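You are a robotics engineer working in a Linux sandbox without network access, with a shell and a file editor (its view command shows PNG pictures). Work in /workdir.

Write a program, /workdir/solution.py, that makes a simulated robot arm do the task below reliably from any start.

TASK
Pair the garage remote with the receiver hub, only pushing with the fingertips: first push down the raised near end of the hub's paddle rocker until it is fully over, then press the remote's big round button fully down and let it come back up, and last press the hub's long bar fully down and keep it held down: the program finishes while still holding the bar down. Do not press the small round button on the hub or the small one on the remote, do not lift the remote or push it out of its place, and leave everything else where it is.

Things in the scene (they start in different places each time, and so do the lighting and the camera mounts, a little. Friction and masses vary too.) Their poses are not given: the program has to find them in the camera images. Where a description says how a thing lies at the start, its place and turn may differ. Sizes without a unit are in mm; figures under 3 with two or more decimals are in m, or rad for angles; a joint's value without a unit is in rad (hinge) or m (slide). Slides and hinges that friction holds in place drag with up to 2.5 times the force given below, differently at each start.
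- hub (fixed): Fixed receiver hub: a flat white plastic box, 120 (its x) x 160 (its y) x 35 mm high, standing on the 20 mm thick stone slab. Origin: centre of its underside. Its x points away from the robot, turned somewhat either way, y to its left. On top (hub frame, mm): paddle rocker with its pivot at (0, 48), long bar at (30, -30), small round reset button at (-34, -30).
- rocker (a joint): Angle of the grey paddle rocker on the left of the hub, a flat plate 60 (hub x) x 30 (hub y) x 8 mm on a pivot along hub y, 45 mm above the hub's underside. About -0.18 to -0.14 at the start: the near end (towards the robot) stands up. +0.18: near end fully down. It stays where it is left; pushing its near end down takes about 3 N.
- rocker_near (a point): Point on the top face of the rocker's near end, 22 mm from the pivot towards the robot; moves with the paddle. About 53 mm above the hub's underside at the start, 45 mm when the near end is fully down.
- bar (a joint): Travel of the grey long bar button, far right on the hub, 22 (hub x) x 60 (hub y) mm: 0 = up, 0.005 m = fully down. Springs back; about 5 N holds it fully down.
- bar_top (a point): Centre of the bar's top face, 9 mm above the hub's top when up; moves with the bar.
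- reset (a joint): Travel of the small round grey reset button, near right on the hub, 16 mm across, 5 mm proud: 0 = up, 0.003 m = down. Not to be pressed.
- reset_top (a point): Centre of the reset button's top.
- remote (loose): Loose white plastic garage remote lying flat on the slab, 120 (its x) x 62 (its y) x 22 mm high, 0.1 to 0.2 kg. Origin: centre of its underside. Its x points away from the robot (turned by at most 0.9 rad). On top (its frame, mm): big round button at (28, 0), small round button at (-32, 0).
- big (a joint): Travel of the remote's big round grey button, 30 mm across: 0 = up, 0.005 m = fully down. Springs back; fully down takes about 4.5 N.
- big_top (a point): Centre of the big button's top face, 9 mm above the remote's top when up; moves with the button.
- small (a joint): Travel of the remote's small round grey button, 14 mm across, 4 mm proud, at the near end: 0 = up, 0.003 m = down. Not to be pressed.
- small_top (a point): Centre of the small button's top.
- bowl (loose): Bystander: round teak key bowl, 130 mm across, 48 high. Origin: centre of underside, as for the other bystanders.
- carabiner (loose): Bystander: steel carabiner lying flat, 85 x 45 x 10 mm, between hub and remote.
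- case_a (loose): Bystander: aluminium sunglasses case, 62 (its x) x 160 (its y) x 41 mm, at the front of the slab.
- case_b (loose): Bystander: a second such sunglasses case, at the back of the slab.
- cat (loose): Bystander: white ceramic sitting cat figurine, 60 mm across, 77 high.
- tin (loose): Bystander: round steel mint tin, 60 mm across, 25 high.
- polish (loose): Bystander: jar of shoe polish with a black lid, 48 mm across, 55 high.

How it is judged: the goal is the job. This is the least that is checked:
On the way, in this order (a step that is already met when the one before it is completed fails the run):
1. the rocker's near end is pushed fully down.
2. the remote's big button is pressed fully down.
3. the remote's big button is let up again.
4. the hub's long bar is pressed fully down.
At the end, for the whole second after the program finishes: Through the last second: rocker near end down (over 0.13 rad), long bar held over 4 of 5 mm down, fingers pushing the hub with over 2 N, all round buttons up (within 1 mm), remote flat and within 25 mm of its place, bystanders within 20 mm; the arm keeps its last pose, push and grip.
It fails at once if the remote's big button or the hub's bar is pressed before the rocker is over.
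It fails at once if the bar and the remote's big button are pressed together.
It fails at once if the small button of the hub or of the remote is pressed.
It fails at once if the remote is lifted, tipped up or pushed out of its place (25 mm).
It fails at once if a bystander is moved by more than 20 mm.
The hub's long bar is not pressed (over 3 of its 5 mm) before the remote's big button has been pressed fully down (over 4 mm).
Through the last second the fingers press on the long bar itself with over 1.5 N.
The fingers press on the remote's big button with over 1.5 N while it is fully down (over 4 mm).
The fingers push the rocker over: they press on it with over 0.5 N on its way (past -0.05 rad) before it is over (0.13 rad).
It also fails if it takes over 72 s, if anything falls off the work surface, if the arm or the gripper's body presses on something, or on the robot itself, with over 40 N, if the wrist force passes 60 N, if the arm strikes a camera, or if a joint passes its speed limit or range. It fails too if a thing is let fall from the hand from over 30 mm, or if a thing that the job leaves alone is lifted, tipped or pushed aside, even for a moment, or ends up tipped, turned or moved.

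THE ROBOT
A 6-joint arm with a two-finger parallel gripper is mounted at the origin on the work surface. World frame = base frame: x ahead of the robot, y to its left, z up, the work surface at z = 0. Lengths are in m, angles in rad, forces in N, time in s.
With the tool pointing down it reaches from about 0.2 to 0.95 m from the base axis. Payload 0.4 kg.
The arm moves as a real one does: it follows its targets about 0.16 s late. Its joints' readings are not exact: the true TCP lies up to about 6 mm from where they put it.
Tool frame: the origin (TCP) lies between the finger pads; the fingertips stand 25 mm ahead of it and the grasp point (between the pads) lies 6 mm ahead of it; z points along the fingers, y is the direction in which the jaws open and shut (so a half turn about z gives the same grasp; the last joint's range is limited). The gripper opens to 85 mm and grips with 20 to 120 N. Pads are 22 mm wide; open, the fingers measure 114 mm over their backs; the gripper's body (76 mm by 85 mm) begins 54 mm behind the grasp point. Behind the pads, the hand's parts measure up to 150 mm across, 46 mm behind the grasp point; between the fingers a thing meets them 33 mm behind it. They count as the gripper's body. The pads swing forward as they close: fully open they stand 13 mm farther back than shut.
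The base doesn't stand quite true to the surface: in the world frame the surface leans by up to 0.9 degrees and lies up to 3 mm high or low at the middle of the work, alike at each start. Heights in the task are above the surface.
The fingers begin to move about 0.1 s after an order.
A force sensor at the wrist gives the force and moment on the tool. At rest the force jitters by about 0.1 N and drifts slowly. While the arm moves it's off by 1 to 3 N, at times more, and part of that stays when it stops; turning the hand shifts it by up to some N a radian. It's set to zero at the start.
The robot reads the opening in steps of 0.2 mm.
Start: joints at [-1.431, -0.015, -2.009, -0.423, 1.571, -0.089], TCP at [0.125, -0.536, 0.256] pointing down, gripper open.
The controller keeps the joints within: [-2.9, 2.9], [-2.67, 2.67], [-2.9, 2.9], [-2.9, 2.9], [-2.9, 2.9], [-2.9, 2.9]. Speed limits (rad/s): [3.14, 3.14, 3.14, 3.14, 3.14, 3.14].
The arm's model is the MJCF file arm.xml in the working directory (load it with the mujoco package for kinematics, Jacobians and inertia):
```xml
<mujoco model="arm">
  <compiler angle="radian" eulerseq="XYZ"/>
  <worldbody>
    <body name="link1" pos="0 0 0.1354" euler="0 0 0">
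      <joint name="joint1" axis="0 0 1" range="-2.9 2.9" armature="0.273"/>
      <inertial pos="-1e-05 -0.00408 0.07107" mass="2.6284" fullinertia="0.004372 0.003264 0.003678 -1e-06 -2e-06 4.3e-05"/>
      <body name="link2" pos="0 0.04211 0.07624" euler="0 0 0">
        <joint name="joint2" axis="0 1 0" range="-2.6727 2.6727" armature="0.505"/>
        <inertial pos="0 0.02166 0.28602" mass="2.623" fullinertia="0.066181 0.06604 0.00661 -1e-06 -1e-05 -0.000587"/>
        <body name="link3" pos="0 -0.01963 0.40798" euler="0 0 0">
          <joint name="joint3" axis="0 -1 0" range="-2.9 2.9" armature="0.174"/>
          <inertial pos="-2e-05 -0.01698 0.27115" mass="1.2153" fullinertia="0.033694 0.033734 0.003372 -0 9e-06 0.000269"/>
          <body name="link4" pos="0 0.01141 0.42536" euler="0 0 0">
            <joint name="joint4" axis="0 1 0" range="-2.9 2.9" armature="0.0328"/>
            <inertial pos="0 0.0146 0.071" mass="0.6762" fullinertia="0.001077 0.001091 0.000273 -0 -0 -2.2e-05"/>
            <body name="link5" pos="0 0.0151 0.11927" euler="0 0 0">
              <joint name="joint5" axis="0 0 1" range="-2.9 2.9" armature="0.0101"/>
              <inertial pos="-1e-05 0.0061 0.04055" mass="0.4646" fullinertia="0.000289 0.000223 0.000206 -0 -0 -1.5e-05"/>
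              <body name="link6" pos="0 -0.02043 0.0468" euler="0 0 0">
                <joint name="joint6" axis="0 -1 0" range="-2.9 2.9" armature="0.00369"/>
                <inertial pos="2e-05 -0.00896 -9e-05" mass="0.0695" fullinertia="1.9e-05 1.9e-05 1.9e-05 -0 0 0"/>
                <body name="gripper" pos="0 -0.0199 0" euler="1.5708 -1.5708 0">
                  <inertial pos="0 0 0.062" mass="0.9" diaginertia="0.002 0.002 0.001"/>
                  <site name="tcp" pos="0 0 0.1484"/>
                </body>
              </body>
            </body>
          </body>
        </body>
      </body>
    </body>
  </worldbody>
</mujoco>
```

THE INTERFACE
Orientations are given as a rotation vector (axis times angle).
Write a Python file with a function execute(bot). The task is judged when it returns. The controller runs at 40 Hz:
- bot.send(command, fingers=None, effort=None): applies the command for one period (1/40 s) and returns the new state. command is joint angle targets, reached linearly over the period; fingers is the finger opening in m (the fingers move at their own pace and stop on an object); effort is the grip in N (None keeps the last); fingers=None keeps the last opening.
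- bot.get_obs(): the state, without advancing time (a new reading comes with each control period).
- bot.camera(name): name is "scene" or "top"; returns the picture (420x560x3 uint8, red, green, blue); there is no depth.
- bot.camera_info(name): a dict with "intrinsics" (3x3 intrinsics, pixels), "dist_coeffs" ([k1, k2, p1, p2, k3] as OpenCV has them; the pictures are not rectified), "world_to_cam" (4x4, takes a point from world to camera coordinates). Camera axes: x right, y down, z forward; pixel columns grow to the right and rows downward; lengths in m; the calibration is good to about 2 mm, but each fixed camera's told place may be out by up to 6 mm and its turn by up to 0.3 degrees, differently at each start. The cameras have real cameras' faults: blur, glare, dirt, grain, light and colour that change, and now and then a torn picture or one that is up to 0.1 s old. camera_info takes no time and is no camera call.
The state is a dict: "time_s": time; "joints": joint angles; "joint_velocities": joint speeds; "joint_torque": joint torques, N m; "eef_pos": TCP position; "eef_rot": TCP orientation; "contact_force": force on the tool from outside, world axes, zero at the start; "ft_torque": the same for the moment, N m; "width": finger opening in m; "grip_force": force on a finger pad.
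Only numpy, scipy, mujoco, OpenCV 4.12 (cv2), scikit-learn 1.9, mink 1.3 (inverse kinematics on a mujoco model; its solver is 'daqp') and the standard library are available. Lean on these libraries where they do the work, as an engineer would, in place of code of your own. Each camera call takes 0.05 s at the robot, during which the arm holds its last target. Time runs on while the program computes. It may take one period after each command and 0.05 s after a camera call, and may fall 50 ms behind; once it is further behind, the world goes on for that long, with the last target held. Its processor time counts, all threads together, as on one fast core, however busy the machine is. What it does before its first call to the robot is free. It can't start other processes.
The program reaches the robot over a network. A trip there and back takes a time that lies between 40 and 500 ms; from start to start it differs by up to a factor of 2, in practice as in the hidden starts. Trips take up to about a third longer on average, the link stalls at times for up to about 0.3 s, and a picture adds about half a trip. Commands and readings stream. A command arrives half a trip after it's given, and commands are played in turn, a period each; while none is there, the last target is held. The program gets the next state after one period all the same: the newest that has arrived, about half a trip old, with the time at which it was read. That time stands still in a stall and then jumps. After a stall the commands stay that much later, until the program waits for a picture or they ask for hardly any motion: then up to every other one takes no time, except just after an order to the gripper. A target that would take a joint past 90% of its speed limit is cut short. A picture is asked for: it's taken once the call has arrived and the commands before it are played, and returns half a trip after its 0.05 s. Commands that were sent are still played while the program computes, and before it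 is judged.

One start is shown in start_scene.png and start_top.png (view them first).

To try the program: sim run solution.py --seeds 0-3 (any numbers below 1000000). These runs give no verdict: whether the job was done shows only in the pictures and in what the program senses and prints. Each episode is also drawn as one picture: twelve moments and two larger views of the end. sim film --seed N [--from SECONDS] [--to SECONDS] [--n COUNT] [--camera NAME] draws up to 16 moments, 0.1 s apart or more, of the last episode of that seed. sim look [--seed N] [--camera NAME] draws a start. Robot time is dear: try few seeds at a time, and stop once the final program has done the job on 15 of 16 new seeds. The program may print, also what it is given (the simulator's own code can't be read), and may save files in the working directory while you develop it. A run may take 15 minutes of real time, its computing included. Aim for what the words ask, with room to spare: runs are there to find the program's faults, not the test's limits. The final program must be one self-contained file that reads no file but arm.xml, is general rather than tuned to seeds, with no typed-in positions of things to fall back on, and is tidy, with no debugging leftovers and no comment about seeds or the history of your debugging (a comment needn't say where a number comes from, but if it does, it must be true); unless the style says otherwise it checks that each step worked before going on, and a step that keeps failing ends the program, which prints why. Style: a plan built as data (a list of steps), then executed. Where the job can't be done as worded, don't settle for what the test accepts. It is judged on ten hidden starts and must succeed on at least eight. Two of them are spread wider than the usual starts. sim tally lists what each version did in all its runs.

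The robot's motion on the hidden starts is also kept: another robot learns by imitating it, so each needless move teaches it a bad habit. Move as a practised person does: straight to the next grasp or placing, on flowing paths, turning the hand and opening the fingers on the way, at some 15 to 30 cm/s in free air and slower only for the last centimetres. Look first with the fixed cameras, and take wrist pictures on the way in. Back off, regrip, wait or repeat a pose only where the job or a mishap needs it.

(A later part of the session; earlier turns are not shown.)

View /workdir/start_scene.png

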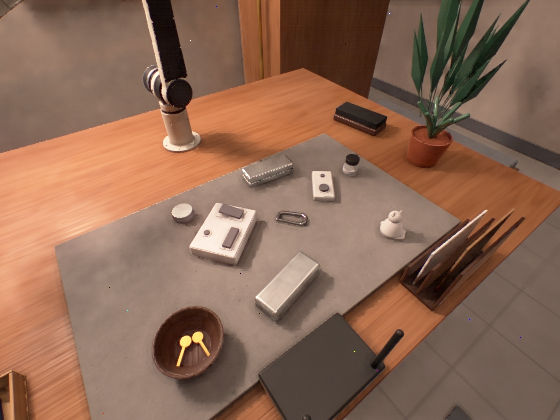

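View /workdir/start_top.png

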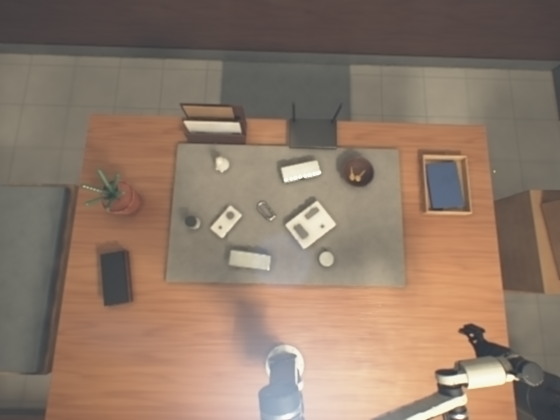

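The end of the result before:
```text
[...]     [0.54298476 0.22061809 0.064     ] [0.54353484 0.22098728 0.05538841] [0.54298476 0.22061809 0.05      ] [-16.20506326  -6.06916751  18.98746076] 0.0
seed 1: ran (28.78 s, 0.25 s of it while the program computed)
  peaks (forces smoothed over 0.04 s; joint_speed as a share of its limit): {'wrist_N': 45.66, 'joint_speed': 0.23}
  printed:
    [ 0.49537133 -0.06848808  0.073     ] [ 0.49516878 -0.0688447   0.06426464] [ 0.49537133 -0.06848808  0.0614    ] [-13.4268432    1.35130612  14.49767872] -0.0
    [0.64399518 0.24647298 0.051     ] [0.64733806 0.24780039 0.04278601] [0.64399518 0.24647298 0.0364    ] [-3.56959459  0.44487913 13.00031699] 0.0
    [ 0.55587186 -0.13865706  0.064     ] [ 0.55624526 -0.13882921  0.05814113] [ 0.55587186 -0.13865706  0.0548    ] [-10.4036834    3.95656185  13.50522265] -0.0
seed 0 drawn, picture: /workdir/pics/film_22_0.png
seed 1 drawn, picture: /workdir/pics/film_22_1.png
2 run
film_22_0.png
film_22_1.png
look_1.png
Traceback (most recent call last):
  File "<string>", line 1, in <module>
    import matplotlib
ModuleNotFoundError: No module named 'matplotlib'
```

```bash
cd /workdir; cat > pl.py <<'E'
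import pickle,sys,numpy as np
np.set_printoptions(precision=1,suppress=True,linewidth=200,sign=' ')
L=pickle.load(open(sys.argv[1],'rb'))
for i,o in enumerate(L):
    if i%(4 if o['tag']!='fly' else 12)==0 or np.linalg.norm(o['contact_force'])>30: print(i,o['tag'],'%.2f'%o['time_s'],'cmdz %.1f'%(o['cmd'][2]*1e3),'z %.1f'%(o['tip'][2]*1e3),(o['tip']-o['cmd'])*1e3,o['contact_force'],'%.1f'%(o['width']*1e3))
E
python3 pl.py data/l00.pkl
```

View /workdir/pics/film_22_0.png

```text
0 fly 0.81 cmdz 228.7 z 228.7 [-0.  0. -0.] [ 0.  0.  0.] 85.3
12 fly 1.10 cmdz 228.0 z 228.7 [-2.6 -3.3  0.7] [-0.1 -0.2  0. ] 83.0
24 fly 1.43 cmdz 224.4 z 228.0 [-15.6 -17.5   3.5] [ 0.5  0.2 -0.2] 36.1
36 fly 1.72 cmdz 216.8 z 225.2 [-32.4 -39.9   8.4] [-0.6 -0.4 -0.2] 0.0
48 fly 2.02 cmdz 205.1 z 218.6 [-49.9 -62.8  13.4] [-0.3 -0.  -0.5] 0.0
60 fly 2.31 cmdz 190.6 z 208.2 [-64.9 -82.   17.6] [ 1.2  0.2  0.9] 0.0
72 fly 2.62 cmdz 174.7 z 193.5 [-68.7 -87.3  18.8] [ 0.4  1.1  1.4] 0.0
84 fly 2.92 cmdz 159.4 z 178.2 [-69.  -87.8  18.8] [-0.5 -0.1 -0.1] 0.0
96 fly 3.22 cmdz 146.4 z 164.1 [-59.  -75.   17.7] [ 0.9  1.  -0.9] 0.0
108 fly 3.52 cmdz 137.0 z 147.6 [-44.9 -52.3  10.6] [-1.7  1.6 -0.7] 0.0
120 fly 3.83 cmdz 131.7 z 137.6 [-27.4 -29.3   5.9] [ 0.7  1.2 -0.4] 0.0
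132 fly 4.12 cmdz 130.1 z 132.5 [-10.5 -10.9   2.4] [ 0.8  1.2  0.5] 0.0
144 fly 4.42 cmdz 127.8 z 130.2 [-1.2 -1.3  2.4] [ 0.1  0.9  0.3] 0.0
156 fly 4.72 cmdz 102.8 z 128.8 [ 0.7 -0.4 26. ] [ 0.1  1.3  0.4] 0.0
168 fly 5.03 cmdz 88.0 z 107.2 [ 1.1 -1.  19.2] [ 0.1  1.1  0.2] 0.0
172 0 5.11 cmdz 87.4 z 99.7 [ 0.8 -1.6 12.3] [ 0.3  1.6  0.2] 0.0
176 0 5.22 cmdz 86.6 z 92.5 [ 0.3 -1.4  5.9] [ 0.3  2.  -0.3] 0.0
180 0 5.33 cmdz 85.8 z 89.3 [ 0.1 -1.   3.5] [-0.1  1.4  0.3] 0.0
184 0 5.42 cmdz 85.0 z 88.2 [ 0.2 -0.6  3.2] [ 0.2  1.2  0.1] 0.0
188 0 5.52 cmdz 84.2 z 87.3 [ 0.2 -0.3  3.1] [ 0.1  1.3  0.5] 0.0
192 0 5.62 cmdz 83.4 z 86.3 [ 0.2 -0.1  2.9] [-0.1  1.4  0.3] 0.0
196 0 5.72 cmdz 82.6 z 85.4 [ 0.1 -0.   2.8] [-0.1  1.3  0.2] 0.0
200 0 5.82 cmdz 81.8 z 84.7 [ 0.1 -0.   2.9] [-0.   1.2  0.1] 0.0
204 0 5.92 cmdz 81.0 z 83.9 [ 0.   0.   2.9] [-0.1  1.4  0.1] 0.0
208 0 6.03 cmdz 80.2 z 83.0 [ 0.   0.   2.8] [-0.1  1.2  0.2] 0.0
212 0 6.12 cmdz 79.4 z 82.2 [ 0.   0.1  2.8] [ 0.1  1.4  0.1] 0.0
216 0 6.21 cmdz 78.6 z 81.5 [ 0.   0.1  2.9] [-0.2  1.4  0.3] 0.0
220 0 6.31 cmdz 77.8 z 80.7 [ 0.   0.1  2.9] [-0.1  1.4  0.1] 0.0
224 0 6.41 cmdz 77.0 z 79.9 [ 0.   0.1  2.9] [-0.1  1.5  0.4] 0.0
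228 0 6.53 cmdz 76.2 z 79.0 [ 0.   0.1  2.8] [ 0.3  1.2  0.2] 0.0
232 0 6.60 cmdz 75.4 z 78.4 [ 0.   0.1  3. ] [ 0.3  1.5  0. ] 0.0
236 0 6.72 cmdz 74.6 z 77.3 [ 0.   0.1  2.7] [ 0.2  1.1  0.4] 0.0
240 0 6.81 cmdz 73.8 z 76.7 [ 0.   0.1  2.9] [ 0.3  1.5  0. ] 0.0
244 0 6.91 cmdz 73.0 z 75.9 [ 0.   0.1  2.9] [ 0.1  1.4  0.1] 0.0
248 0 7.03 cmdz 72.2 z 74.9 [ 0.   0.1  2.7] [ 0.4  1.4  0.4] 0.0
252 0 7.12 cmdz 71.4 z 74.2 [ 0.   0.1  2.8] [ 0.1  1.4  0.5] 0.0
256 0 7.20 cmdz 70.6 z 73.6 [ 0.   0.1  3. ] [-0.   1.3  0.2] 0.0
260 0 7.32 cmdz 69.8 z 73.3 [ 0.4 -0.1  3.5] [-3.5  1.7  5.8] -0.0
264 0 7.42 cmdz 69.0 z 72.9 [ 0.7 -0.1  3.9] [-4.7  1.9  7.3] -0.0
268 0 7.53 cmdz 68.2 z 72.0 [ 0.6 -0.2  3.8] [-5.5  1.8  7.3] -0.0
272 0 7.62 cmdz 67.4 z 71.0 [ 0.3 -0.2  3.6] [-5.7  1.5  7. ] -0.0
276 0 7.71 cmdz 66.6 z 70.2 [ 0.1 -0.2  3.6] [-5.6  1.1  7. ] -0.0
280 0 7.82 cmdz 65.8 z 69.1 [-0.1 -0.2  3.3] [-6.   0.9  7.3] -0.0
284 0 7.92 cmdz 65.0 z 68.1 [-0.2 -0.2  3.1] [-6.   0.4  6.6] -0.0
288 0 8.03 cmdz 64.2 z 67.2 [-0.3 -0.2  3. ] [-5.8  0.7  6.4] -0.0
292 0 8.12 cmdz 63.4 z 66.3 [-0.4 -0.2  2.9] [-5.6  0.4  6.2] -0.0
296 0 8.22 cmdz 62.6 z 65.5 [-0.4 -0.2  2.9] [-5.8  0.7  5.8] -0.0
300 0 8.32 cmdz 61.8 z 64.7 [-0.4 -0.3  2.9] [-9.5  0.9  9.9] -0.0
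304 0 8.43 cmdz 61.4 z 64.6 [-0.4 -0.3  3.2] [-16.5   1.9  17.8] -0.0
307 0 8.50 cmdz 61.4 z 64.5 [-0.3 -0.3  3.1] [-20.8   2.7  22.8] -0.0
308 0 8.52 cmdz 61.4 z 64.5 [-0.3 -0.3  3.1] [-22.1   2.9  24. ] -0.0
309 0 8.54 cmdz 61.4 z 64.4 [-0.3 -0.3  3. ] [-23.5   3.2  25.4] -0.0
310 0 8.57 cmdz 61.4 z 64.4 [-0.3 -0.3  3. ] [-25.    3.4  27.1] -0.0
311 0 8.59 cmdz 61.4 z 64.4 [-0.3 -0.3  3. ] [-26.4   3.7  28.8] -0.0
312 0 8.62 cmdz 61.4 z 64.3 [-0.2 -0.3  2.9] [-28.1   4.   31. ] -0.0
313 0 8.65 cmdz 61.4 z 64.3 [-0.2 -0.4  2.9] [-29.3   4.2  32. ] -0.0
314 0 8.68 cmdz 61.4 z 64.3 [-0.2 -0.4  2.9] [-29.9   4.2  32.7] -0.0
315 0 8.68 cmdz 61.4 z 64.3 [-0.2 -0.4  2.9] [-29.9   4.2  32.7] -0.0
316 0 8.70 cmdz 61.4 z 64.3 [-0.2 -0.4  2.9] [-30.3   4.3  33.2] -0.0
317 0 8.74 cmdz 61.4 z 64.3 [-0.2 -0.4  2.9] [-30.6   4.3  33.6] -0.0
318 0 8.78 cmdz 61.4 z 64.3 [-0.2 -0.4  2.9] [-30.8   4.4  33.6] -0.0
319 0 8.78 cmdz 61.4 z 64.3 [-0.2 -0.4  2.9] [-30.8   4.4  33.6] -0.0
320 0 8.80 cmdz 61.4 z 64.3 [-0.2 -0.4  2.9] [-30.9   4.4  33.7] -0.0
321 0 8.84 cmdz 61.4 z 64.3 [-0.2 -0.4  2.9] [-30.8   4.4  33.9] -0.0
322 0 8.87 cmdz 61.4 z 64.3 [-0.2 -0.4  2.9] [-30.9   4.4  33.9] -0.0
323 0 8.90 cmdz 61.4 z 64.3 [-0.2 -0.4  2.9] [-30.8   4.4  34. ] -0.0
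324 0 8.93 cmdz 61.4 z 64.3 [-0.2 -0.4  2.9] [-31.    4.4  33.9] -0.0
325 0 8.94 cmdz 61.4 z 64.3 [-0.2 -0.4  2.9] [-30.9   4.4  33.9] -0.0
326 0 8.97 cmdz 61.4 z 64.3 [-0.2 -0.4  2.9] [-30.8   4.4  33.9] -0.0
327 0 8.99 cmdz 61.4 z 64.3 [-0.2 -0.4  2.9] [-30.9   4.5  33.8] -0.0
328 0 9.03 cmdz 61.4 z 64.3 [-0.2 -0.4  2.9] [-30.8   4.4  33.8] -0.0
329 0 9.05 cmdz 61.4 z 64.3 [-0.2 -0.4  2.9] [-30.9   4.4  33.8] -0.0
330 0 9.07 cmdz 61.4 z 64.3 [-0.2 -0.4  2.9] [-31.    4.4  33.9] -0.0
331 0 9.08 cmdz 61.4 z 64.3 [-0.2 -0.4  2.9] [-30.9   4.4  33.8] -0.0
332 0 9.11 cmdz 61.4 z 64.3 [-0.2 -0.4  2.9] [-30.8   4.3  33.8] -0.0
333 0 9.13 cmdz 61.7 z 64.3 [-0.2 -0.4  2.6] [-30.9   4.4  33.8] -0.0
334 0 9.18 cmdz 62.0 z 64.3 [-0.2 -0.4  2.3] [-30.8   4.4  33.9] -0.0
335 0 9.19 cmdz 62.3 z 64.3 [-0.2 -0.4  2. ] [-30.9   4.4  33.9] -0.0
336 0 9.22 cmdz 62.6 z 64.3 [-0.2 -0.4  1.7] [-30.8   4.4  33.9] -0.0
337 0 9.24 cmdz 62.9 z 64.3 [-0.2 -0.4  1.4] [-30.9   4.5  33.8] -0.0
338 0 9.27 cmdz 63.2 z 64.3 [-0.2 -0.4  1.1] [-30.8   4.5  33.9] -0.0
339 0 9.30 cmdz 63.5 z 64.3 [-0.2 -0.4  0.8] [-30.8   4.4  33.9] -0.0
340 0 9.32 cmdz 63.8 z 64.3 [-0.2 -0.4  0.5] [-30.9   4.4  33.9] -0.0
341 0 9.34 cmdz 64.1 z 64.3 [-0.2 -0.4  0.2] [-30.9   4.4  33.8] -0.0
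342 0 9.36 cmdz 64.4 z 64.3 [-0.2 -0.4 -0.1] [-30.9   4.4  33.8] -0.0
343 0 9.40 cmdz 64.7 z 64.3 [-0.2 -0.4 -0.4] [-30.8   4.4  33.8] -0.0
344 0 9.41 cmdz 65.0 z 64.3 [-0.2 -0.4 -0.7] [-30.8   4.5  34. ] -0.0
345 0 9.43 cmdz 65.3 z 64.3 [-0.2 -0.4 -1. ] [-30.8   4.5  33.8] -0.0
346 0 9.47 cmdz 65.6 z 64.3 [-0.2 -0.4 -1.3] [-29.8   4.2  32.4] -0.0
347 0 9.49 cmdz 65.9 z 64.3 [-0.2 -0.4 -1.6] [-28.8   4.2  31.1] -0.0
348 0 9.53 cmdz 66.2 z 64.3 [-0.3 -0.3 -1.9] [-25.4   3.5  28.4] -0.0
349 0 9.55 cmdz 66.5 z 64.4 [-0.3 -0.3 -2.1] [-22.3   3.2  26. ] -0.0
350 0 9.57 cmdz 66.8 z 64.4 [-0.3 -0.3 -2.4] [-20.3   2.7  24.4] -0.0
352 0 9.61 cmdz 67.4 z 64.4 [-0.4 -0.3 -3. ] [-15.    1.8  19.9] -0.0
356 0 9.72 cmdz 68.6 z 64.6 [-0.5 -0.2 -4. ] [-4.  -0.1  9.3] -0.0
360 0 9.82 cmdz 69.8 z 64.7 [-0.7 -0.1 -5.1] [ 1.  -0.1  3.1] 0.0
364 0 9.93 cmdz 71.0 z 64.7 [-1.6  0.5 -6.3] [-0.1  1.3  0.2] 0.0
368 0 10.03 cmdz 72.2 z 65.6 [-1.9  0.6 -6.6] [ 0.1  1.2 -0. ] 0.0
372 0 10.11 cmdz 73.4 z 67.2 [-1.4  0.5 -6.2] [ 0.2  1.2  0.5] 0.0
376 0 10.22 cmdz 74.6 z 69.6 [-0.7  0.3 -5. ] [ 0.5  1.1  0.2] 0.0
380 0 10.30 cmdz 75.8 z 70.8 [-0.5  0.3 -5. ] [ 0.7  1.   0.1] 0.0
384 fly 10.42 cmdz 76.5 z 72.6 [-0.2  0.2 -3.9] [ 0.2  1.3  0.1] 0.0
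396 fly 10.70 cmdz 98.4 z 76.1 [ -0.    0.1 -22.3] [ 0.2  1.2  0.2] 0.0
408 fly 11.02 cmdz 128.3 z 93.9 [ -0.1   0.1 -34.4] [-0.   1.1  0.1] 0.0
420 fly 11.32 cmdz 130.0 z 125.6 [-0.2 -1.5 -4.4] [ 0.1  2.   0.6] 0.0
432 fly 11.62 cmdz 130.0 z 129.7 [-10.6 -22.2  -0.3] [-0.3  0.9 -0.2] 0.0
444 fly 11.92 cmdz 130.0 z 130.9 [-27.4 -58.6   0.9] [ 0.2  1.3  0.5] 0.0
456 fly 12.22 cmdz 130.0 z 130.4 [-41.  -87.7   0.4] [ 0.6  1.2  1.2] 0.0
468 fly 12.52 cmdz 130.0 z 130.5 [-42.9 -92.4   0.5] [-0.7  1.4  2.2] 0.0
480 fly 12.82 cmdz 130.0 z 130.6 [-32.7 -70.2   0.6] [ 0.9  1.4  0.4] 0.0
492 fly 13.12 cmdz 130.0 z 130.5 [-16.8 -29.5   0.5] [ 0.2  3.   0.6] 0.0
504 fly 13.42 cmdz 128.9 z 130.3 [-3.5 -2.8  1.4] [ 0.3  1.2 -0.1] 0.0
516 fly 13.72 cmdz 96.1 z 128.7 [-0.2 -0.5 32.6] [ 0.1  1.3 -0.3] 0.0
528 fly 14.03 cmdz 66.5 z 102.0 [ 1.7 -1.  35.5] [-0.1  1.  -0.3] 0.0
532 1 14.12 cmdz 65.8 z 87.0 [ 0.8 -1.1 21.2] [ 0.5  1.3 -0.3] 0.0
536 1 14.22 cmdz 65.0 z 76.0 [ 0.1 -0.9 11. ] [ 0.2  0.9 -0. ] 0.0
540 1 14.32 cmdz 64.2 z 69.1 [-0.2 -0.5  4.9] [ 0.1  1.4 -0.4] 0.0
544 1 14.42 cmdz 63.4 z 66.8 [ 0.1 -0.2  3.4] [ 0.   1.3 -0.3] 0.0
548 1 14.52 cmdz 62.6 z 65.9 [ 0.3  0.   3.3] [ 0.   1.5 -0.1] 0.0
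552 1 14.62 cmdz 61.8 z 64.9 [ 0.2  0.1  3.1] [ 0.4  1.6  0. ] 0.0
556 1 14.72 cmdz 61.0 z 64.1 [ 0.2 -0.1  3.1] [ 0.3  1.3  0.2] 0.0
560 1 14.82 cmdz 60.2 z 63.1 [ 0.1 -0.2  2.9] [ 0.5  1.2  0.2] 0.0
564 1 14.93 cmdz 59.4 z 62.2 [ 0.1 -0.1  2.8] [ 0.2  1.4  0.1] 0.0
568 1 15.03 cmdz 58.6 z 61.3 [ 0.  -0.   2.7] [ 0.4  0.9  0.1] 0.0
572 1 15.12 cmdz 57.8 z 60.5 [ 0.   0.   2.7] [ 0.2  1.   0.2] 0.0
576 1 15.20 cmdz 57.0 z 59.9 [-0.   0.   2.9] [ 0.3  1.  -0.2] 0.0
580 1 15.32 cmdz 56.2 z 59.0 [-0.   0.1  2.8] [ 0.4  1.5 -0.4] 0.0
584 1 15.43 cmdz 55.4 z 58.1 [-0.   0.1  2.7] [ 0.5  1.   0.3] 0.0
588 1 15.52 cmdz 54.6 z 57.4 [-0.   0.1  2.8] [ 0.4  1.3  0. ] 0.0
592 1 15.62 cmdz 53.8 z 56.5 [-0.   0.1  2.7] [ 0.1  1.1 -0.2] 0.0
596 1 15.72 cmdz 53.0 z 55.8 [-0.   0.1  2.8] [ 0.3  1.3 -0.2] 0.0
600 1 15.82 cmdz 52.2 z 55.0 [-0.   0.1  2.8] [ 0.2  1.5 -0.3] 0.0
604 1 15.93 cmdz 51.4 z 54.3 [-0.   0.1  2.9] [ 0.1  1.5 -0.1] 0.0
608 1 16.02 cmdz 50.6 z 53.6 [-0.   0.1  3. ] [ 0.1  1.2  0.1] 0.0
612 1 16.10 cmdz 49.8 z 53.0 [-0.   0.1  3.2] [-0.   1.   0.1] 0.0
616 1 16.23 cmdz 49.0 z 51.9 [-0.   0.1  2.9] [-0.   1.3  0.2] 0.0
620 1 16.32 cmdz 48.2 z 51.1 [-0.   0.1  2.9] [ 0.3  1.5  0.2] 0.0
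624 1 16.43 cmdz 47.4 z 50.3 [-0.   0.1  2.9] [ 0.4  1.   0.1] 0.0
628 1 16.52 cmdz 46.6 z 49.5 [-0.   0.1  2.9] [ 0.1  1.2 -0.1] 0.0
632 1 16.62 cmdz 45.8 z 48.7 [-0.   0.1  2.9] [ 0.2  1.4  0.2] 0.0
636 1 16.72 cmdz 45.0 z 48.1 [ 0.   0.1  3.1] [-0.7  1.1  1.5] 0.0
640 1 16.82 cmdz 44.2 z 47.6 [ 0.2  0.2  3.4] [-0.8  1.   1.6] 0.0
644 1 16.93 cmdz 43.4 z 46.9 [ 0.3  0.2  3.5] [-0.6  1.   2.2] 0.0
648 1 17.02 cmdz 42.6 z 46.1 [ 0.3  0.2  3.5] [-1.   0.8  2.8] 0.0
652 1 17.12 cmdz 41.8 z 45.3 [ 0.3  0.2  3.5] [-1.2  1.   3.2] 0.0
656 1 17.23 cmdz 41.0 z 44.5 [ 0.3  0.2  3.5] [-1.1  1.1  3.4] 0.0
660 1 17.32 cmdz 40.2 z 43.8 [ 0.4  0.2  3.6] [-1.2  0.7  3.8] 0.0
664 1 17.43 cmdz 39.4 z 43.1 [ 0.5  0.2  3.7] [-2.1  0.4  5.9] 0.0
668 1 17.51 cmdz 38.6 z 43.1 [ 0.8  0.4  4.5] [-2.2  0.6  7.7] 0.0
672 1 17.62 cmdz 37.8 z 43.0 [ 1.3  0.5  5.2] [-3.2  0.5 10.1] 0.0
676 1 17.72 cmdz 37.0 z 43.0 [ 1.6  0.7  6. ] [-3.3  0.5 11.6] 0.0
680 1 17.82 cmdz 36.4 z 42.9 [ 2.1  0.8  6.5] [-3.8  0.4 13.7] 0.0
684 1 17.92 cmdz 36.4 z 42.9 [ 2.4  1.   6.5] [-4.   0.2 15.4] 0.0
688 1 18.02 cmdz 36.4 z 42.8 [ 2.8  1.1  6.4] [-4.8 -0.1 17.2] 0.0
692 1 18.12 cmdz 36.4 z 42.8 [ 3.2  1.3  6.4] [-5.1 -0.4 18.9] 0.0
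696 1 18.22 cmdz 36.4 z 42.8 [ 3.3  1.3  6.4] [-5.1 -0.5 19.2] 0.0
700 1 18.32 cmdz 36.4 z 42.8 [ 3.3  1.3  6.4] [-5.1 -0.6 19.2] 0.0
704 1 18.43 cmdz 36.4 z 42.8 [ 3.3  1.3  6.4] [-5.2 -0.6 19.2] 0.0
708 1 18.52 cmdz 36.4 z 42.8 [ 3.3  1.3  6.4] [-5.2 -0.5 19.2] 0.0
712 1 18.62 cmdz 37.3 z 42.8 [ 3.3  1.3  5.5] [-5.2 -0.7 19.1] 0.0
716 1 18.73 cmdz 38.5 z 42.8 [ 3.3  1.3  4.3] [-5.2 -0.6 19.1] 0.0
720 1 18.82 cmdz 39.7 z 42.8 [ 3.3  1.3  3.1] [-5.2 -0.6 19.1] 0.0
724 1 18.92 cmdz 40.9 z 42.8 [ 3.3  1.3  1.9] [-5.2 -0.7 19.2] 0.0
728 1 19.02 cmdz 42.1 z 42.8 [ 3.3  1.3  0.7] [-3.3  0.  17.5] 0.0
732 1 19.11 cmdz 43.3 z 42.9 [ 3.2  1.3 -0.4] [  0.2   1.2  13.5] 0.0
736 1 19.22 cmdz 44.5 z 43.0 [ 3.1  1.2 -1.5] [  3.3   2.1  10.2] -0.0
740 1 19.32 cmdz 45.7 z 43.1 [ 2.5  1.  -2.6] [ 3.   1.8  8. ] -0.0
744 1 19.41 cmdz 46.9 z 43.1 [ 1.9  0.8 -3.8] [ 2.7  1.7  6.4] -0.0
748 1 19.52 cmdz 48.1 z 43.2 [ 1.2  0.5 -4.9] [ 1.9  1.4  4.2] -0.0
752 1 19.62 cmdz 49.3 z 43.9 [ 0.7  0.3 -5.4] [ 1.6  1.6  3.9] -0.0
756 1 19.73 cmdz 50.5 z 45.2 [ 0.3  0.2 -5.3] [ 1.3  1.6  3. ] -0.0
768 fly 20.02 cmdz 63.2 z 48.4 [ -1.   -0.2 -14.9] [ 0.2  1.3 -0.4] 0.0
780 fly 20.31 cmdz 114.7 z 56.6 [ -2.7  -0.7 -58.2] [ 0.1  1.2 -1.3] 0.0
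792 fly 20.62 cmdz 130.0 z 105.9 [ -0.9  -0.1 -24.1] [-0.3  0.5 -0.4] 0.0
804 fly 20.92 cmdz 130.0 z 128.6 [ 2.3 12.4 -1.4] [ 0.1  1.1 -0.3] 0.0
816 fly 21.23 cmdz 130.0 z 131.1 [ 11.5  55.3   1.1] [-0.1  1.4 -1. ] 0.0
828 fly 21.52 cmdz 130.0 z 130.3 [ 21.1  92.3   0.3] [-0.3  1.7 -0.2] 0.0
840 fly 21.82 cmdz 130.0 z 130.4 [  25.6  108.9    0.4] [ 0.5  1.4  1.7] 0.0
852 fly 22.10 cmdz 130.0 z 130.5 [  24.4  101.4    0.5] [ 0.7  2.2  0.2] 0.0
864 fly 22.42 cmdz 130.0 z 130.5 [ 13.2  54.5   0.5] [ 0.6  0.2 -0.4] 0.0
876 fly 22.72 cmdz 130.0 z 130.4 [  3.2  13.4   0.4] [ 0.2  0.1  0.3] 0.0
888 fly 23.02 cmdz 117.6 z 130.3 [  0.1   0.5  12.7] [ 0.2  1.5  0.2] 0.0
900 fly 23.32 cmdz 84.7 z 122.1 [  0.6   0.1  37.4] [-0.1  1.3  1. ] 0.0
912 2 23.62 cmdz 78.2 z 88.3 [-0.3  0.2 10.1] [ 0.2  0.7 -0.2] 0.0
916 2 23.72 cmdz 77.4 z 82.5 [-0.4  0.1  5.1] [-0.   0.9 -0.5] 0.0
920 2 23.82 cmdz 76.6 z 79.8 [-0.1  0.   3.2] [ 0.8  1.  -0. ] 0.0
924 2 23.92 cmdz 75.8 z 78.9 [ 0.1 -0.1  3.1] [ 0.3  1.1  0.1] 0.0
928 2 24.02 cmdz 75.0 z 78.0 [ 0.2 -0.1  3. ] [ 0.4  1.6 -0.1] 0.0
932 2 24.11 cmdz 74.2 z 77.2 [ 0.1 -0.1  3. ] [ 0.2  1.3 -0. ] 0.0
936 2 24.22 cmdz 73.4 z 76.3 [ 0.1 -0.   2.9] [ 0.2  1.5  0.2] 0.0
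940 2 24.32 cmdz 72.6 z 75.4 [ 0.  -0.   2.8] [ 0.4  1.2  0.3] 0.0
944 2 24.43 cmdz 71.8 z 74.6 [ 0.  -0.   2.8] [ 0.4  1.3  0. ] 0.0
948 2 24.52 cmdz 71.0 z 73.8 [ 0.  -0.   2.8] [ 0.6  1.5 -0.2] 0.0
952 2 24.62 cmdz 70.2 z 73.0 [ 0.  -0.   2.8] [ 0.3  1.5 -0.2] 0.0
956 2 24.72 cmdz 69.4 z 72.2 [-0.  -0.   2.8] [ 0.4  1.6  0.1] 0.0
960 2 24.81 cmdz 68.6 z 71.5 [-0.  -0.   2.9] [ 0.6  1.5  0.1] 0.0
964 2 24.91 cmdz 67.8 z 70.7 [ 0.  -0.   2.9] [ 0.5  1.2  0. ] 0.0
968 2 25.02 cmdz 67.0 z 69.8 [ 0.  -0.   2.8] [ 0.7  1.3  0.2] 0.0
972 2 25.12 cmdz 66.2 z 69.0 [-0.  -0.   2.8] [ 0.7  1.3  0.3] 0.0
976 2 25.23 cmdz 65.4 z 68.2 [ 0.  -0.   2.8] [ 0.4  1.4  0.3] 0.0
980 2 25.32 cmdz 64.6 z 67.4 [-0.  -0.   2.8] [ 0.6  1.4  0.4] 0.0
984 2 25.43 cmdz 63.8 z 66.6 [ 0.  -0.   2.8] [ 0.2  1.4  0.3] 0.0
988 2 25.52 cmdz 63.0 z 65.8 [-0.  -0.   2.8] [ 0.5  1.3 -0.1] 0.0
992 2 25.61 cmdz 62.2 z 65.1 [ 0.  -0.   2.9] [ 0.5  1.4  0.2] 0.0
996 2 25.73 cmdz 61.4 z 64.1 [-0.  -0.   2.7] [ 0.7  1.2  0. ] 0.0
1000 2 25.82 cmdz 60.6 z 63.5 [ 0.  -0.   2.9] [-0.8  1.9  1.6] -0.0
1004 2 25.93 cmdz 59.8 z 62.8 [ 0. -0.  3.] [-0.9  2.   2.1] -0.0
1008 2 26.02 cmdz 59.0 z 62.0 [ 0.1 -0.   3. ] [-1.4  1.8  2.6] -0.0
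1012 2 26.12 cmdz 58.2 z 61.3 [ 0.1 -0.1  3.1] [-1.8  1.7  2.8] -0.0
1016 2 26.22 cmdz 57.4 z 60.5 [ 0.1 -0.1  3.1] [-2.2  2.2  3.5] -0.0
1020 2 26.30 cmdz 56.6 z 59.8 [ 0.1 -0.1  3.2] [-2.5  2.   4. ] -0.0
1024 2 26.42 cmdz 55.8 z 58.9 [ 0.1 -0.1  3.1] [-3.2  2.   4.6] -0.0
1028 2 26.52 cmdz 55.0 z 58.5 [ 0.2 -0.1  3.5] [-9.2  3.8 12.2] -0.0
1032 2 26.62 cmdz 54.8 z 58.4 [ 0.2 -0.1  3.6] [-13.2   4.9  17. ] -0.0
1036 2 26.73 cmdz 54.8 z 58.3 [ 0.3 -0.1  3.5] [-18.2   6.   22.8] -0.0
1037 2 26.75 cmdz 54.8 z 58.2 [ 0.3 -0.2  3.4] [-19.3   6.2  24.1] -0.0
1038 2 26.77 cmdz 54.8 z 58.2 [ 0.3 -0.2  3.4] [-20.4   6.5  25.5] -0.0
1039 2 26.80 cmdz 54.8 z 58.2 [ 0.3 -0.2  3.4] [-21.5   6.6  26.8] -0.0
1040 2 26.80 cmdz 54.8 z 58.2 [ 0.3 -0.2  3.4] [-21.5   6.6  26.8] -0.0
1041 2 26.80 cmdz 54.8 z 58.2 [ 0.3 -0.2  3.4] [-21.5   6.6  26.8] -0.0
1042 2 26.80 cmdz 54.8 z 58.2 [ 0.3 -0.2  3.4] [-21.5   6.6  26.8] -0.0
1043 2 26.80 cmdz 54.8 z 58.2 [ 0.3 -0.2  3.4] [-21.5   6.6  26.8] -0.0
1044 2 26.80 cmdz 54.8 z 58.2 [ 0.3 -0.2  3.4] [-21.5   6.6  26.8] -0.0
1045 2 26.95 cmdz 54.8 z 58.1 [ 0.4 -0.2  3.3] [-23.2   7.3  28.8] -0.0
1046 2 26.97 cmdz 54.8 z 58.1 [ 0.4 -0.2  3.3] [-23.4   7.2  28.7] -0.0
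1047 2 26.99 cmdz 54.8 z 58.1 [ 0.4 -0.2  3.3] [-23.2   7.3  28.8] -0.0
1048 2 27.00 cmdz 54.8 z 58.1 [ 0.4 -0.2  3.3] [-23.2   7.2  28.8] -0.0
1049 2 27.02 cmdz 54.8 z 58.1 [ 0.4 -0.2  3.3] [-23.3   7.2  28.7] -0.0
1050 2 27.06 cmdz 54.8 z 58.1 [ 0.4 -0.2  3.3] [-23.3   7.3  28.8] -0.0
1051 2 27.10 cmdz 54.8 z 58.1 [ 0.4 -0.2  3.3] [-23.3   7.2  28.7] -0.0
1052 2 27.12 cmdz 54.8 z 58.1 [ 0.4 -0.2  3.3] [-23.4   7.1  28.8] -0.0
1053 2 27.15 cmdz 54.8 z 58.1 [ 0.4 -0.2  3.3] [-23.4   7.2  28.8] -0.0
1054 2 27.17 cmdz 54.8 z 58.1 [ 0.4 -0.2  3.3] [-23.3   7.2  28.8] -0.0
1055 2 27.19 cmdz 54.8 z 58.1 [ 0.4 -0.2  3.3] [-23.3   7.3  28.9] -0.0
1056 2 27.23 cmdz 54.8 z 58.1 [ 0.4 -0.2  3.3] [-23.3   7.2  28.7] -0.0
1057 2 27.24 cmdz 54.8 z 58.1 [ 0.4 -0.2  3.3] [-23.3   7.3  28.8] -0.0
1058 2 27.27 cmdz 54.8 z 58.1 [ 0.4 -0.2  3.3] [-23.2   7.3  28.8] -0.0
1059 2 27.30 cmdz 54.8 z 58.1 [ 0.4 -0.2  3.3] [-23.3   7.3  28.8] -0.0
```

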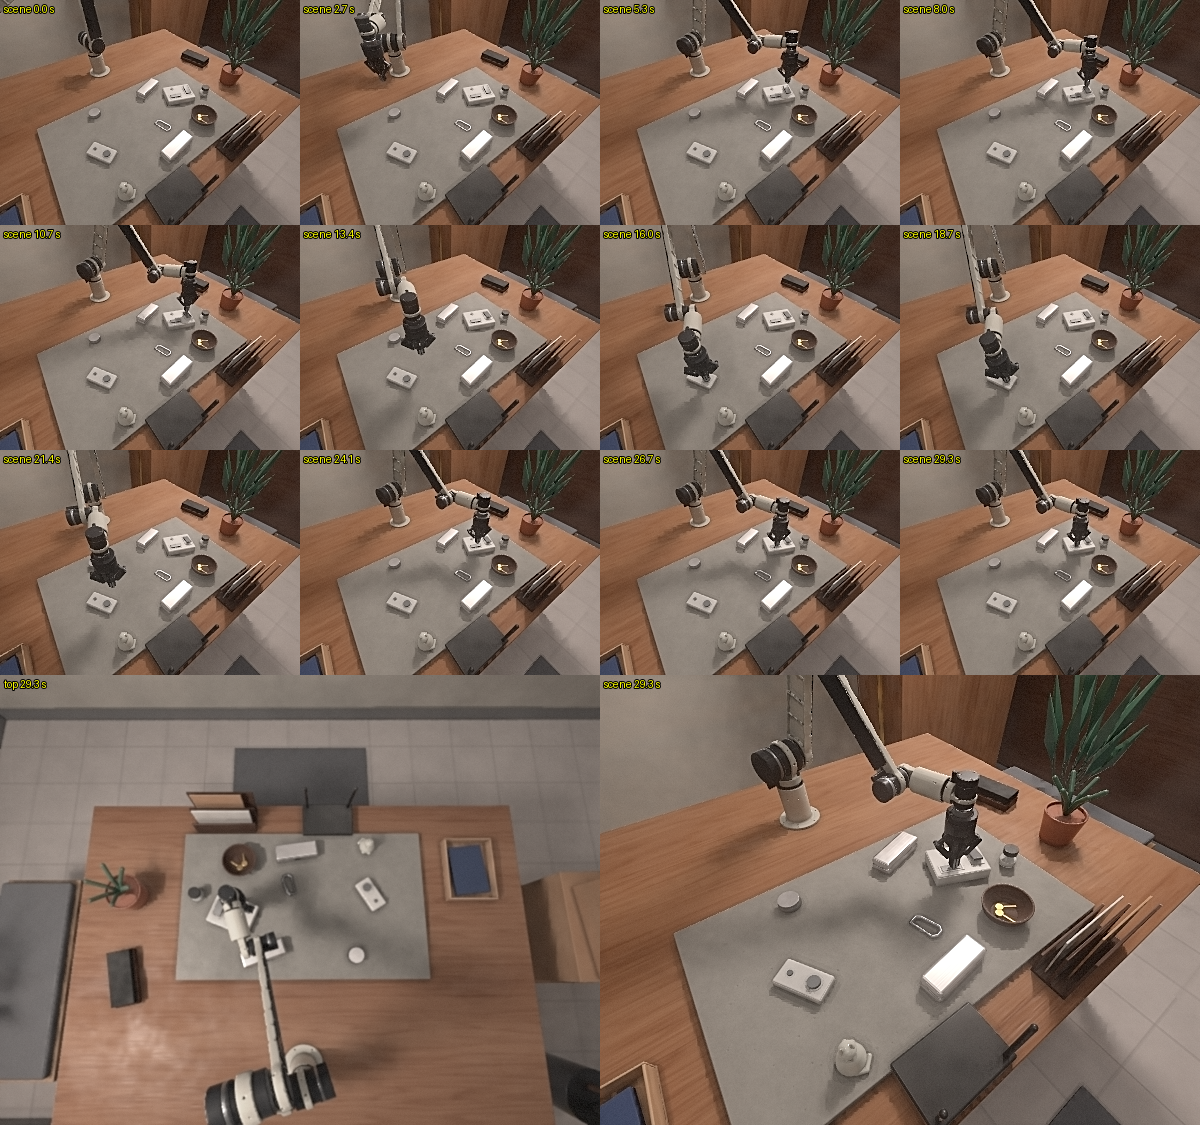

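```bash
cd /workdir; cat > k.py <<'E'
import pickle,numpy as np,mujoco
np.set_printoptions(precision=3,suppress=True,linewidth=200)
m=mujoco.MjModel.from_xml_path('arm.xml');d=mujoco.MjData(m)
A=[];B=[];Js=[]
for f in('l00','l01'):
  L=pickle.load(open('data/%s.pkl'%f,'rb'))
  for k in range(3):
    S=[o for o in L if o['tag']==k];i=int(np.argmin([o['cmd'][2] for o in S]))+29
    o=S[i];b=np.median([s['contact_force'] for s in S[25:45]],0);F=o['contact_force']-b
    d.qpos[:]=o['joints'];mujoco.mj_forward(m,d);J=np.zeros((3,6));mujoco.mj_jac(m,d,J,None,o['tip'],m.site('tcp').bodyid[0])
    tau=J.T@F;dq=o['joints']-o['q'];A.append(tau);B.append(dq);Js.append((J,F,o['tip']-o['cmd']))
    print(f,k,'tau',tau,'dq',dq*1e3,'K',(tau/dq).round(), 'T',o['ft_torque']-np.median([s['ft_torque'] for s in S[25:45]],0))
A=np.array(A);B=np.array(B);c=(A*B).sum(0)/(A*A).sum(0);print(1/c)
for J,F,e in Js: C=J@np.diag(c)@J.T;print(C@F*1e3,e*1e3,C[:,2]*1e3)
E
python3 k.py; python3 pl.py data/l01.pkl | awk '$2!="fly"' | awk 'NR>18' | head -50
```

```text
l00 0 tau [ -0.565 -12.181  -2.725  -1.191  -0.515   0.   ] dq [ 0.031 -7.18  -3.338 -3.609 -1.962  4.45 ] K [-18424.   1696.    816.    330.    262.      0.] T [0.715 4.626 0.225]
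l00 1 tau [  0.189 -12.26    6.069  -2.026  -0.028  -0.   ] dq [ 0.447 -6.073  2.784 -5.322 -0.058  0.006] K [ 423. 2019. 2180.  381.  487.   -0.] T [-0.356  1.055  0.004]
l00 2 tau [  0.059 -12.625  -0.495   0.376  -0.427   0.   ] dq [ 0.401 -6.724 -0.671  1.181 -1.214  2.413] K [ 147. 1878.  737.  318.  352.    0.] T [ 1.145  4.607 -0.033]
l01 0 tau [  2.761 -11.391  -1.806  -0.001  -0.024   0.   ] dq [ 1.475 -5.861 -1.328 -0.62   0.352  5.184] K [1872. 1944. 1359.    2.  -69.    0.] T [-1.979  3.558 -0.625]
l01 1 tau [  0.029 -11.763   5.548  -1.876  -0.093   0.   ] dq [-0.045 -5.927  2.747 -5.116 -0.344  2.68 ] K [-638. 1985. 2020.  367.  271.    0.] T [ 0.422  1.2   -0.064]
l01 2 tau [  0.135 -16.914  -1.069   0.668  -0.552   0.   ] dq [  1.13  -10.569  -1.069   1.947  -2.126   0.127] K [ 120. 1600. 1000.  343.  260.    0.] T [-2.405  5.898 -0.07 ]
[1854.734 1801.119 1766.791  364.424  279.432    0.   ]
[ 0.599 -0.727  3.338] [-0.205 -0.362  2.866] [ 0.263 -0.06   0.346]
[3.887 1.231 7.262] [3.345 1.324 6.381] [0.286 0.087 0.469]
[ 0.566 -0.52   3.709] [ 0.377 -0.162  3.349] [ 0.265 -0.091  0.367]
[-0.092  0.968  3.41 ] [-0.223  0.991  3.093] [0.26  0.118 0.425]
[ 3.409 -1.672  6.695] [ 3.14  -1.593  6.077] [ 0.267 -0.126  0.449]
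[ 0.828 -0.139  4.918] [0.542 0.384 5.382] [0.27  0.084 0.377]
244 0 6.92 cmdz 73.0 z 75.4 [-0.   0.1  2.4] [-1.6 -0.  -0. ] 0.0
248 0 7.01 cmdz 72.2 z 74.7 [-0.   0.1  2.5] [-1.4 -0.2 -0.2] 0.0
252 0 7.12 cmdz 71.4 z 73.8 [-0.   0.1  2.4] [-1.4  0.  -0.1] 0.0
256 0 7.21 cmdz 70.6 z 73.1 [-0.   0.1  2.5] [-1.3  0.  -0.2] 0.0
260 0 7.31 cmdz 69.8 z 72.3 [-0.   0.1  2.5] [-1.  -0.2 -0.3] 0.0
264 0 7.41 cmdz 69.0 z 71.5 [-0.   0.1  2.5] [-1.3 -0.2 -0.2] 0.0
268 0 7.52 cmdz 68.2 z 70.8 [ 0.1  0.1  2.6] [-2.1 -0.8  1.6] 0.0
272 0 7.62 cmdz 67.4 z 70.5 [ 0.2  0.3  3.1] [-4.5 -1.9  4.4] 0.0
276 0 7.71 cmdz 66.6 z 69.7 [-0.   0.4  3.1] [-4.7 -1.8  4.3] 0.0
280 0 7.81 cmdz 65.8 z 68.6 [-0.3  0.4  2.8] [-4.6 -1.8  4.1] 0.0
284 0 7.92 cmdz 65.0 z 67.5 [-0.5  0.5  2.5] [-4.9 -1.6  4.4] 0.0
288 0 8.02 cmdz 64.2 z 66.5 [-0.6  0.6  2.3] [-5.2 -2.5  4.1] 0.0
292 0 8.11 cmdz 63.4 z 65.7 [-0.6  0.6  2.3] [-4.6 -2.   4.1] 0.0
296 0 8.22 cmdz 62.6 z 65.0 [-0.5  0.8  2.4] [-5.  -2.1  4.1] 0.0
300 0 8.32 cmdz 61.8 z 64.2 [-0.5  0.8  2.4] [-5.  -2.2  4.1] 0.0
304 0 8.41 cmdz 61.0 z 63.4 [-0.6  0.8  2.4] [-5.1 -2.3  4. ] 0.0
308 0 8.50 cmdz 60.2 z 62.6 [-0.6  0.8  2.4] [-5.1 -2.   3.9] 0.0
312 0 8.61 cmdz 59.4 z 61.7 [-0.6  0.7  2.3] [-5.9 -1.9  3.7] 0.0
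316 0 8.72 cmdz 58.6 z 61.2 [-0.5  0.8  2.6] [-10.4  -3.2   9.2] 0.0
320 0 8.82 cmdz 57.8 z 61.1 [-0.4  0.8  3.3] [-14.5  -4.6  13.3] 0.0
324 0 8.92 cmdz 57.8 z 61.0 [-0.3  0.9  3.2] [-18.4  -6.2  18. ] 0.0
327 0 8.98 cmdz 57.8 z 61.0 [-0.3  0.9  3.2] [-21.1  -7.4  21.1] 0.0
328 0 9.02 cmdz 57.8 z 60.9 [-0.3  1.   3.1] [-22.4  -7.8  22.5] 0.0
329 0 9.04 cmdz 57.8 z 60.9 [-0.3  1.   3.1] [-23.2  -8.2  23.3] 0.0
330 0 9.07 cmdz 57.8 z 60.9 [-0.2  1.   3.1] [-23.8  -8.5  23.7] 0.0
331 0 9.09 cmdz 57.8 z 60.9 [-0.2  1.   3.1] [-24.2  -8.6  24.2] 0.0
332 0 9.12 cmdz 57.8 z 60.9 [-0.2  1.   3.1] [-24.3  -8.7  24.3] 0.0
333 0 9.14 cmdz 57.8 z 60.9 [-0.2  1.   3.1] [-24.3  -8.6  24.5] 0.0
334 0 9.17 cmdz 57.8 z 60.9 [-0.2  1.   3.1] [-24.4  -8.7  24.5] 0.0
335 0 9.19 cmdz 57.8 z 60.9 [-0.2  1.   3.1] [-24.5  -8.8  24.6] 0.0
336 0 9.22 cmdz 57.8 z 60.9 [-0.2  1.   3.1] [-24.5  -8.9  24.6] 0.0
337 0 9.24 cmdz 57.8 z 60.9 [-0.2  1.   3.1] [-24.5  -8.7  24.5] 0.0
338 0 9.26 cmdz 57.8 z 60.9 [-0.2  1.   3.1] [-24.6  -8.8  24.6] 0.0
339 0 9.28 cmdz 57.8 z 60.9 [-0.2  1.   3.1] [-24.5  -8.7  24.6] 0.0
340 0 9.32 cmdz 57.8 z 60.9 [-0.2  1.   3.1] [-24.5  -8.8  24.5] 0.0
341 0 9.33 cmdz 57.8 z 60.9 [-0.2  1.   3.1] [-24.5  -8.7  24.6] 0.0
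342 0 9.36 cmdz 57.8 z 60.9 [-0.2  1.   3.1] [-24.5  -8.7  24.5] 0.0
343 0 9.38 cmdz 57.8 z 60.9 [-0.2  1.   3.1] [-24.4  -8.7  24.5] 0.0
344 0 9.41 cmdz 57.8 z 60.9 [-0.2  1.   3.1] [-24.5  -8.7  24.6] 0.0
345 0 9.44 cmdz 57.8 z 60.9 [-0.2  1.   3.1] [-24.6  -8.7  24.7] 0.0
346 0 9.45 cmdz 57.8 z 60.9 [-0.2  1.   3.1] [-24.5  -8.7  24.5] 0.0
347 0 9.45 cmdz 57.8 z 60.9 [-0.2  1.   3.1] [-24.5  -8.7  24.5] 0.0
348 0 9.45 cmdz 57.8 z 60.9 [-0.2  1.   3.1] [-24.5  -8.7  24.5] 0.0
349 0 9.53 cmdz 57.8 z 60.9 [-0.2  1.   3.1] [-24.4  -8.8  24.5] 0.0
350 0 9.56 cmdz 57.8 z 60.9 [-0.2  1.   3.1] [-24.4  -8.7  24.6] 0.0
351 0 9.58 cmdz 58.1 z 60.9 [-0.2  1.   2.8] [-24.5  -8.8  24.5] 0.0
352 0 9.62 cmdz 58.4 z 60.9 [-0.2  1.   2.5] [-24.5  -8.8  24.5] 0.0
353 0 9.64 cmdz 58.7 z 60.9 [-0.2  1.   2.2] [-24.4  -8.8  24.5] 0.0
354 0 9.67 cmdz 59.0 z 60.9 [-0.2  1.   1.9] [-24.6  -8.8  24.5] 0.0
355 0 9.68 cmdz 59.3 z 60.9 [-0.2  1.   1.6] [-24.5  -8.8  24.5] 0.0
```

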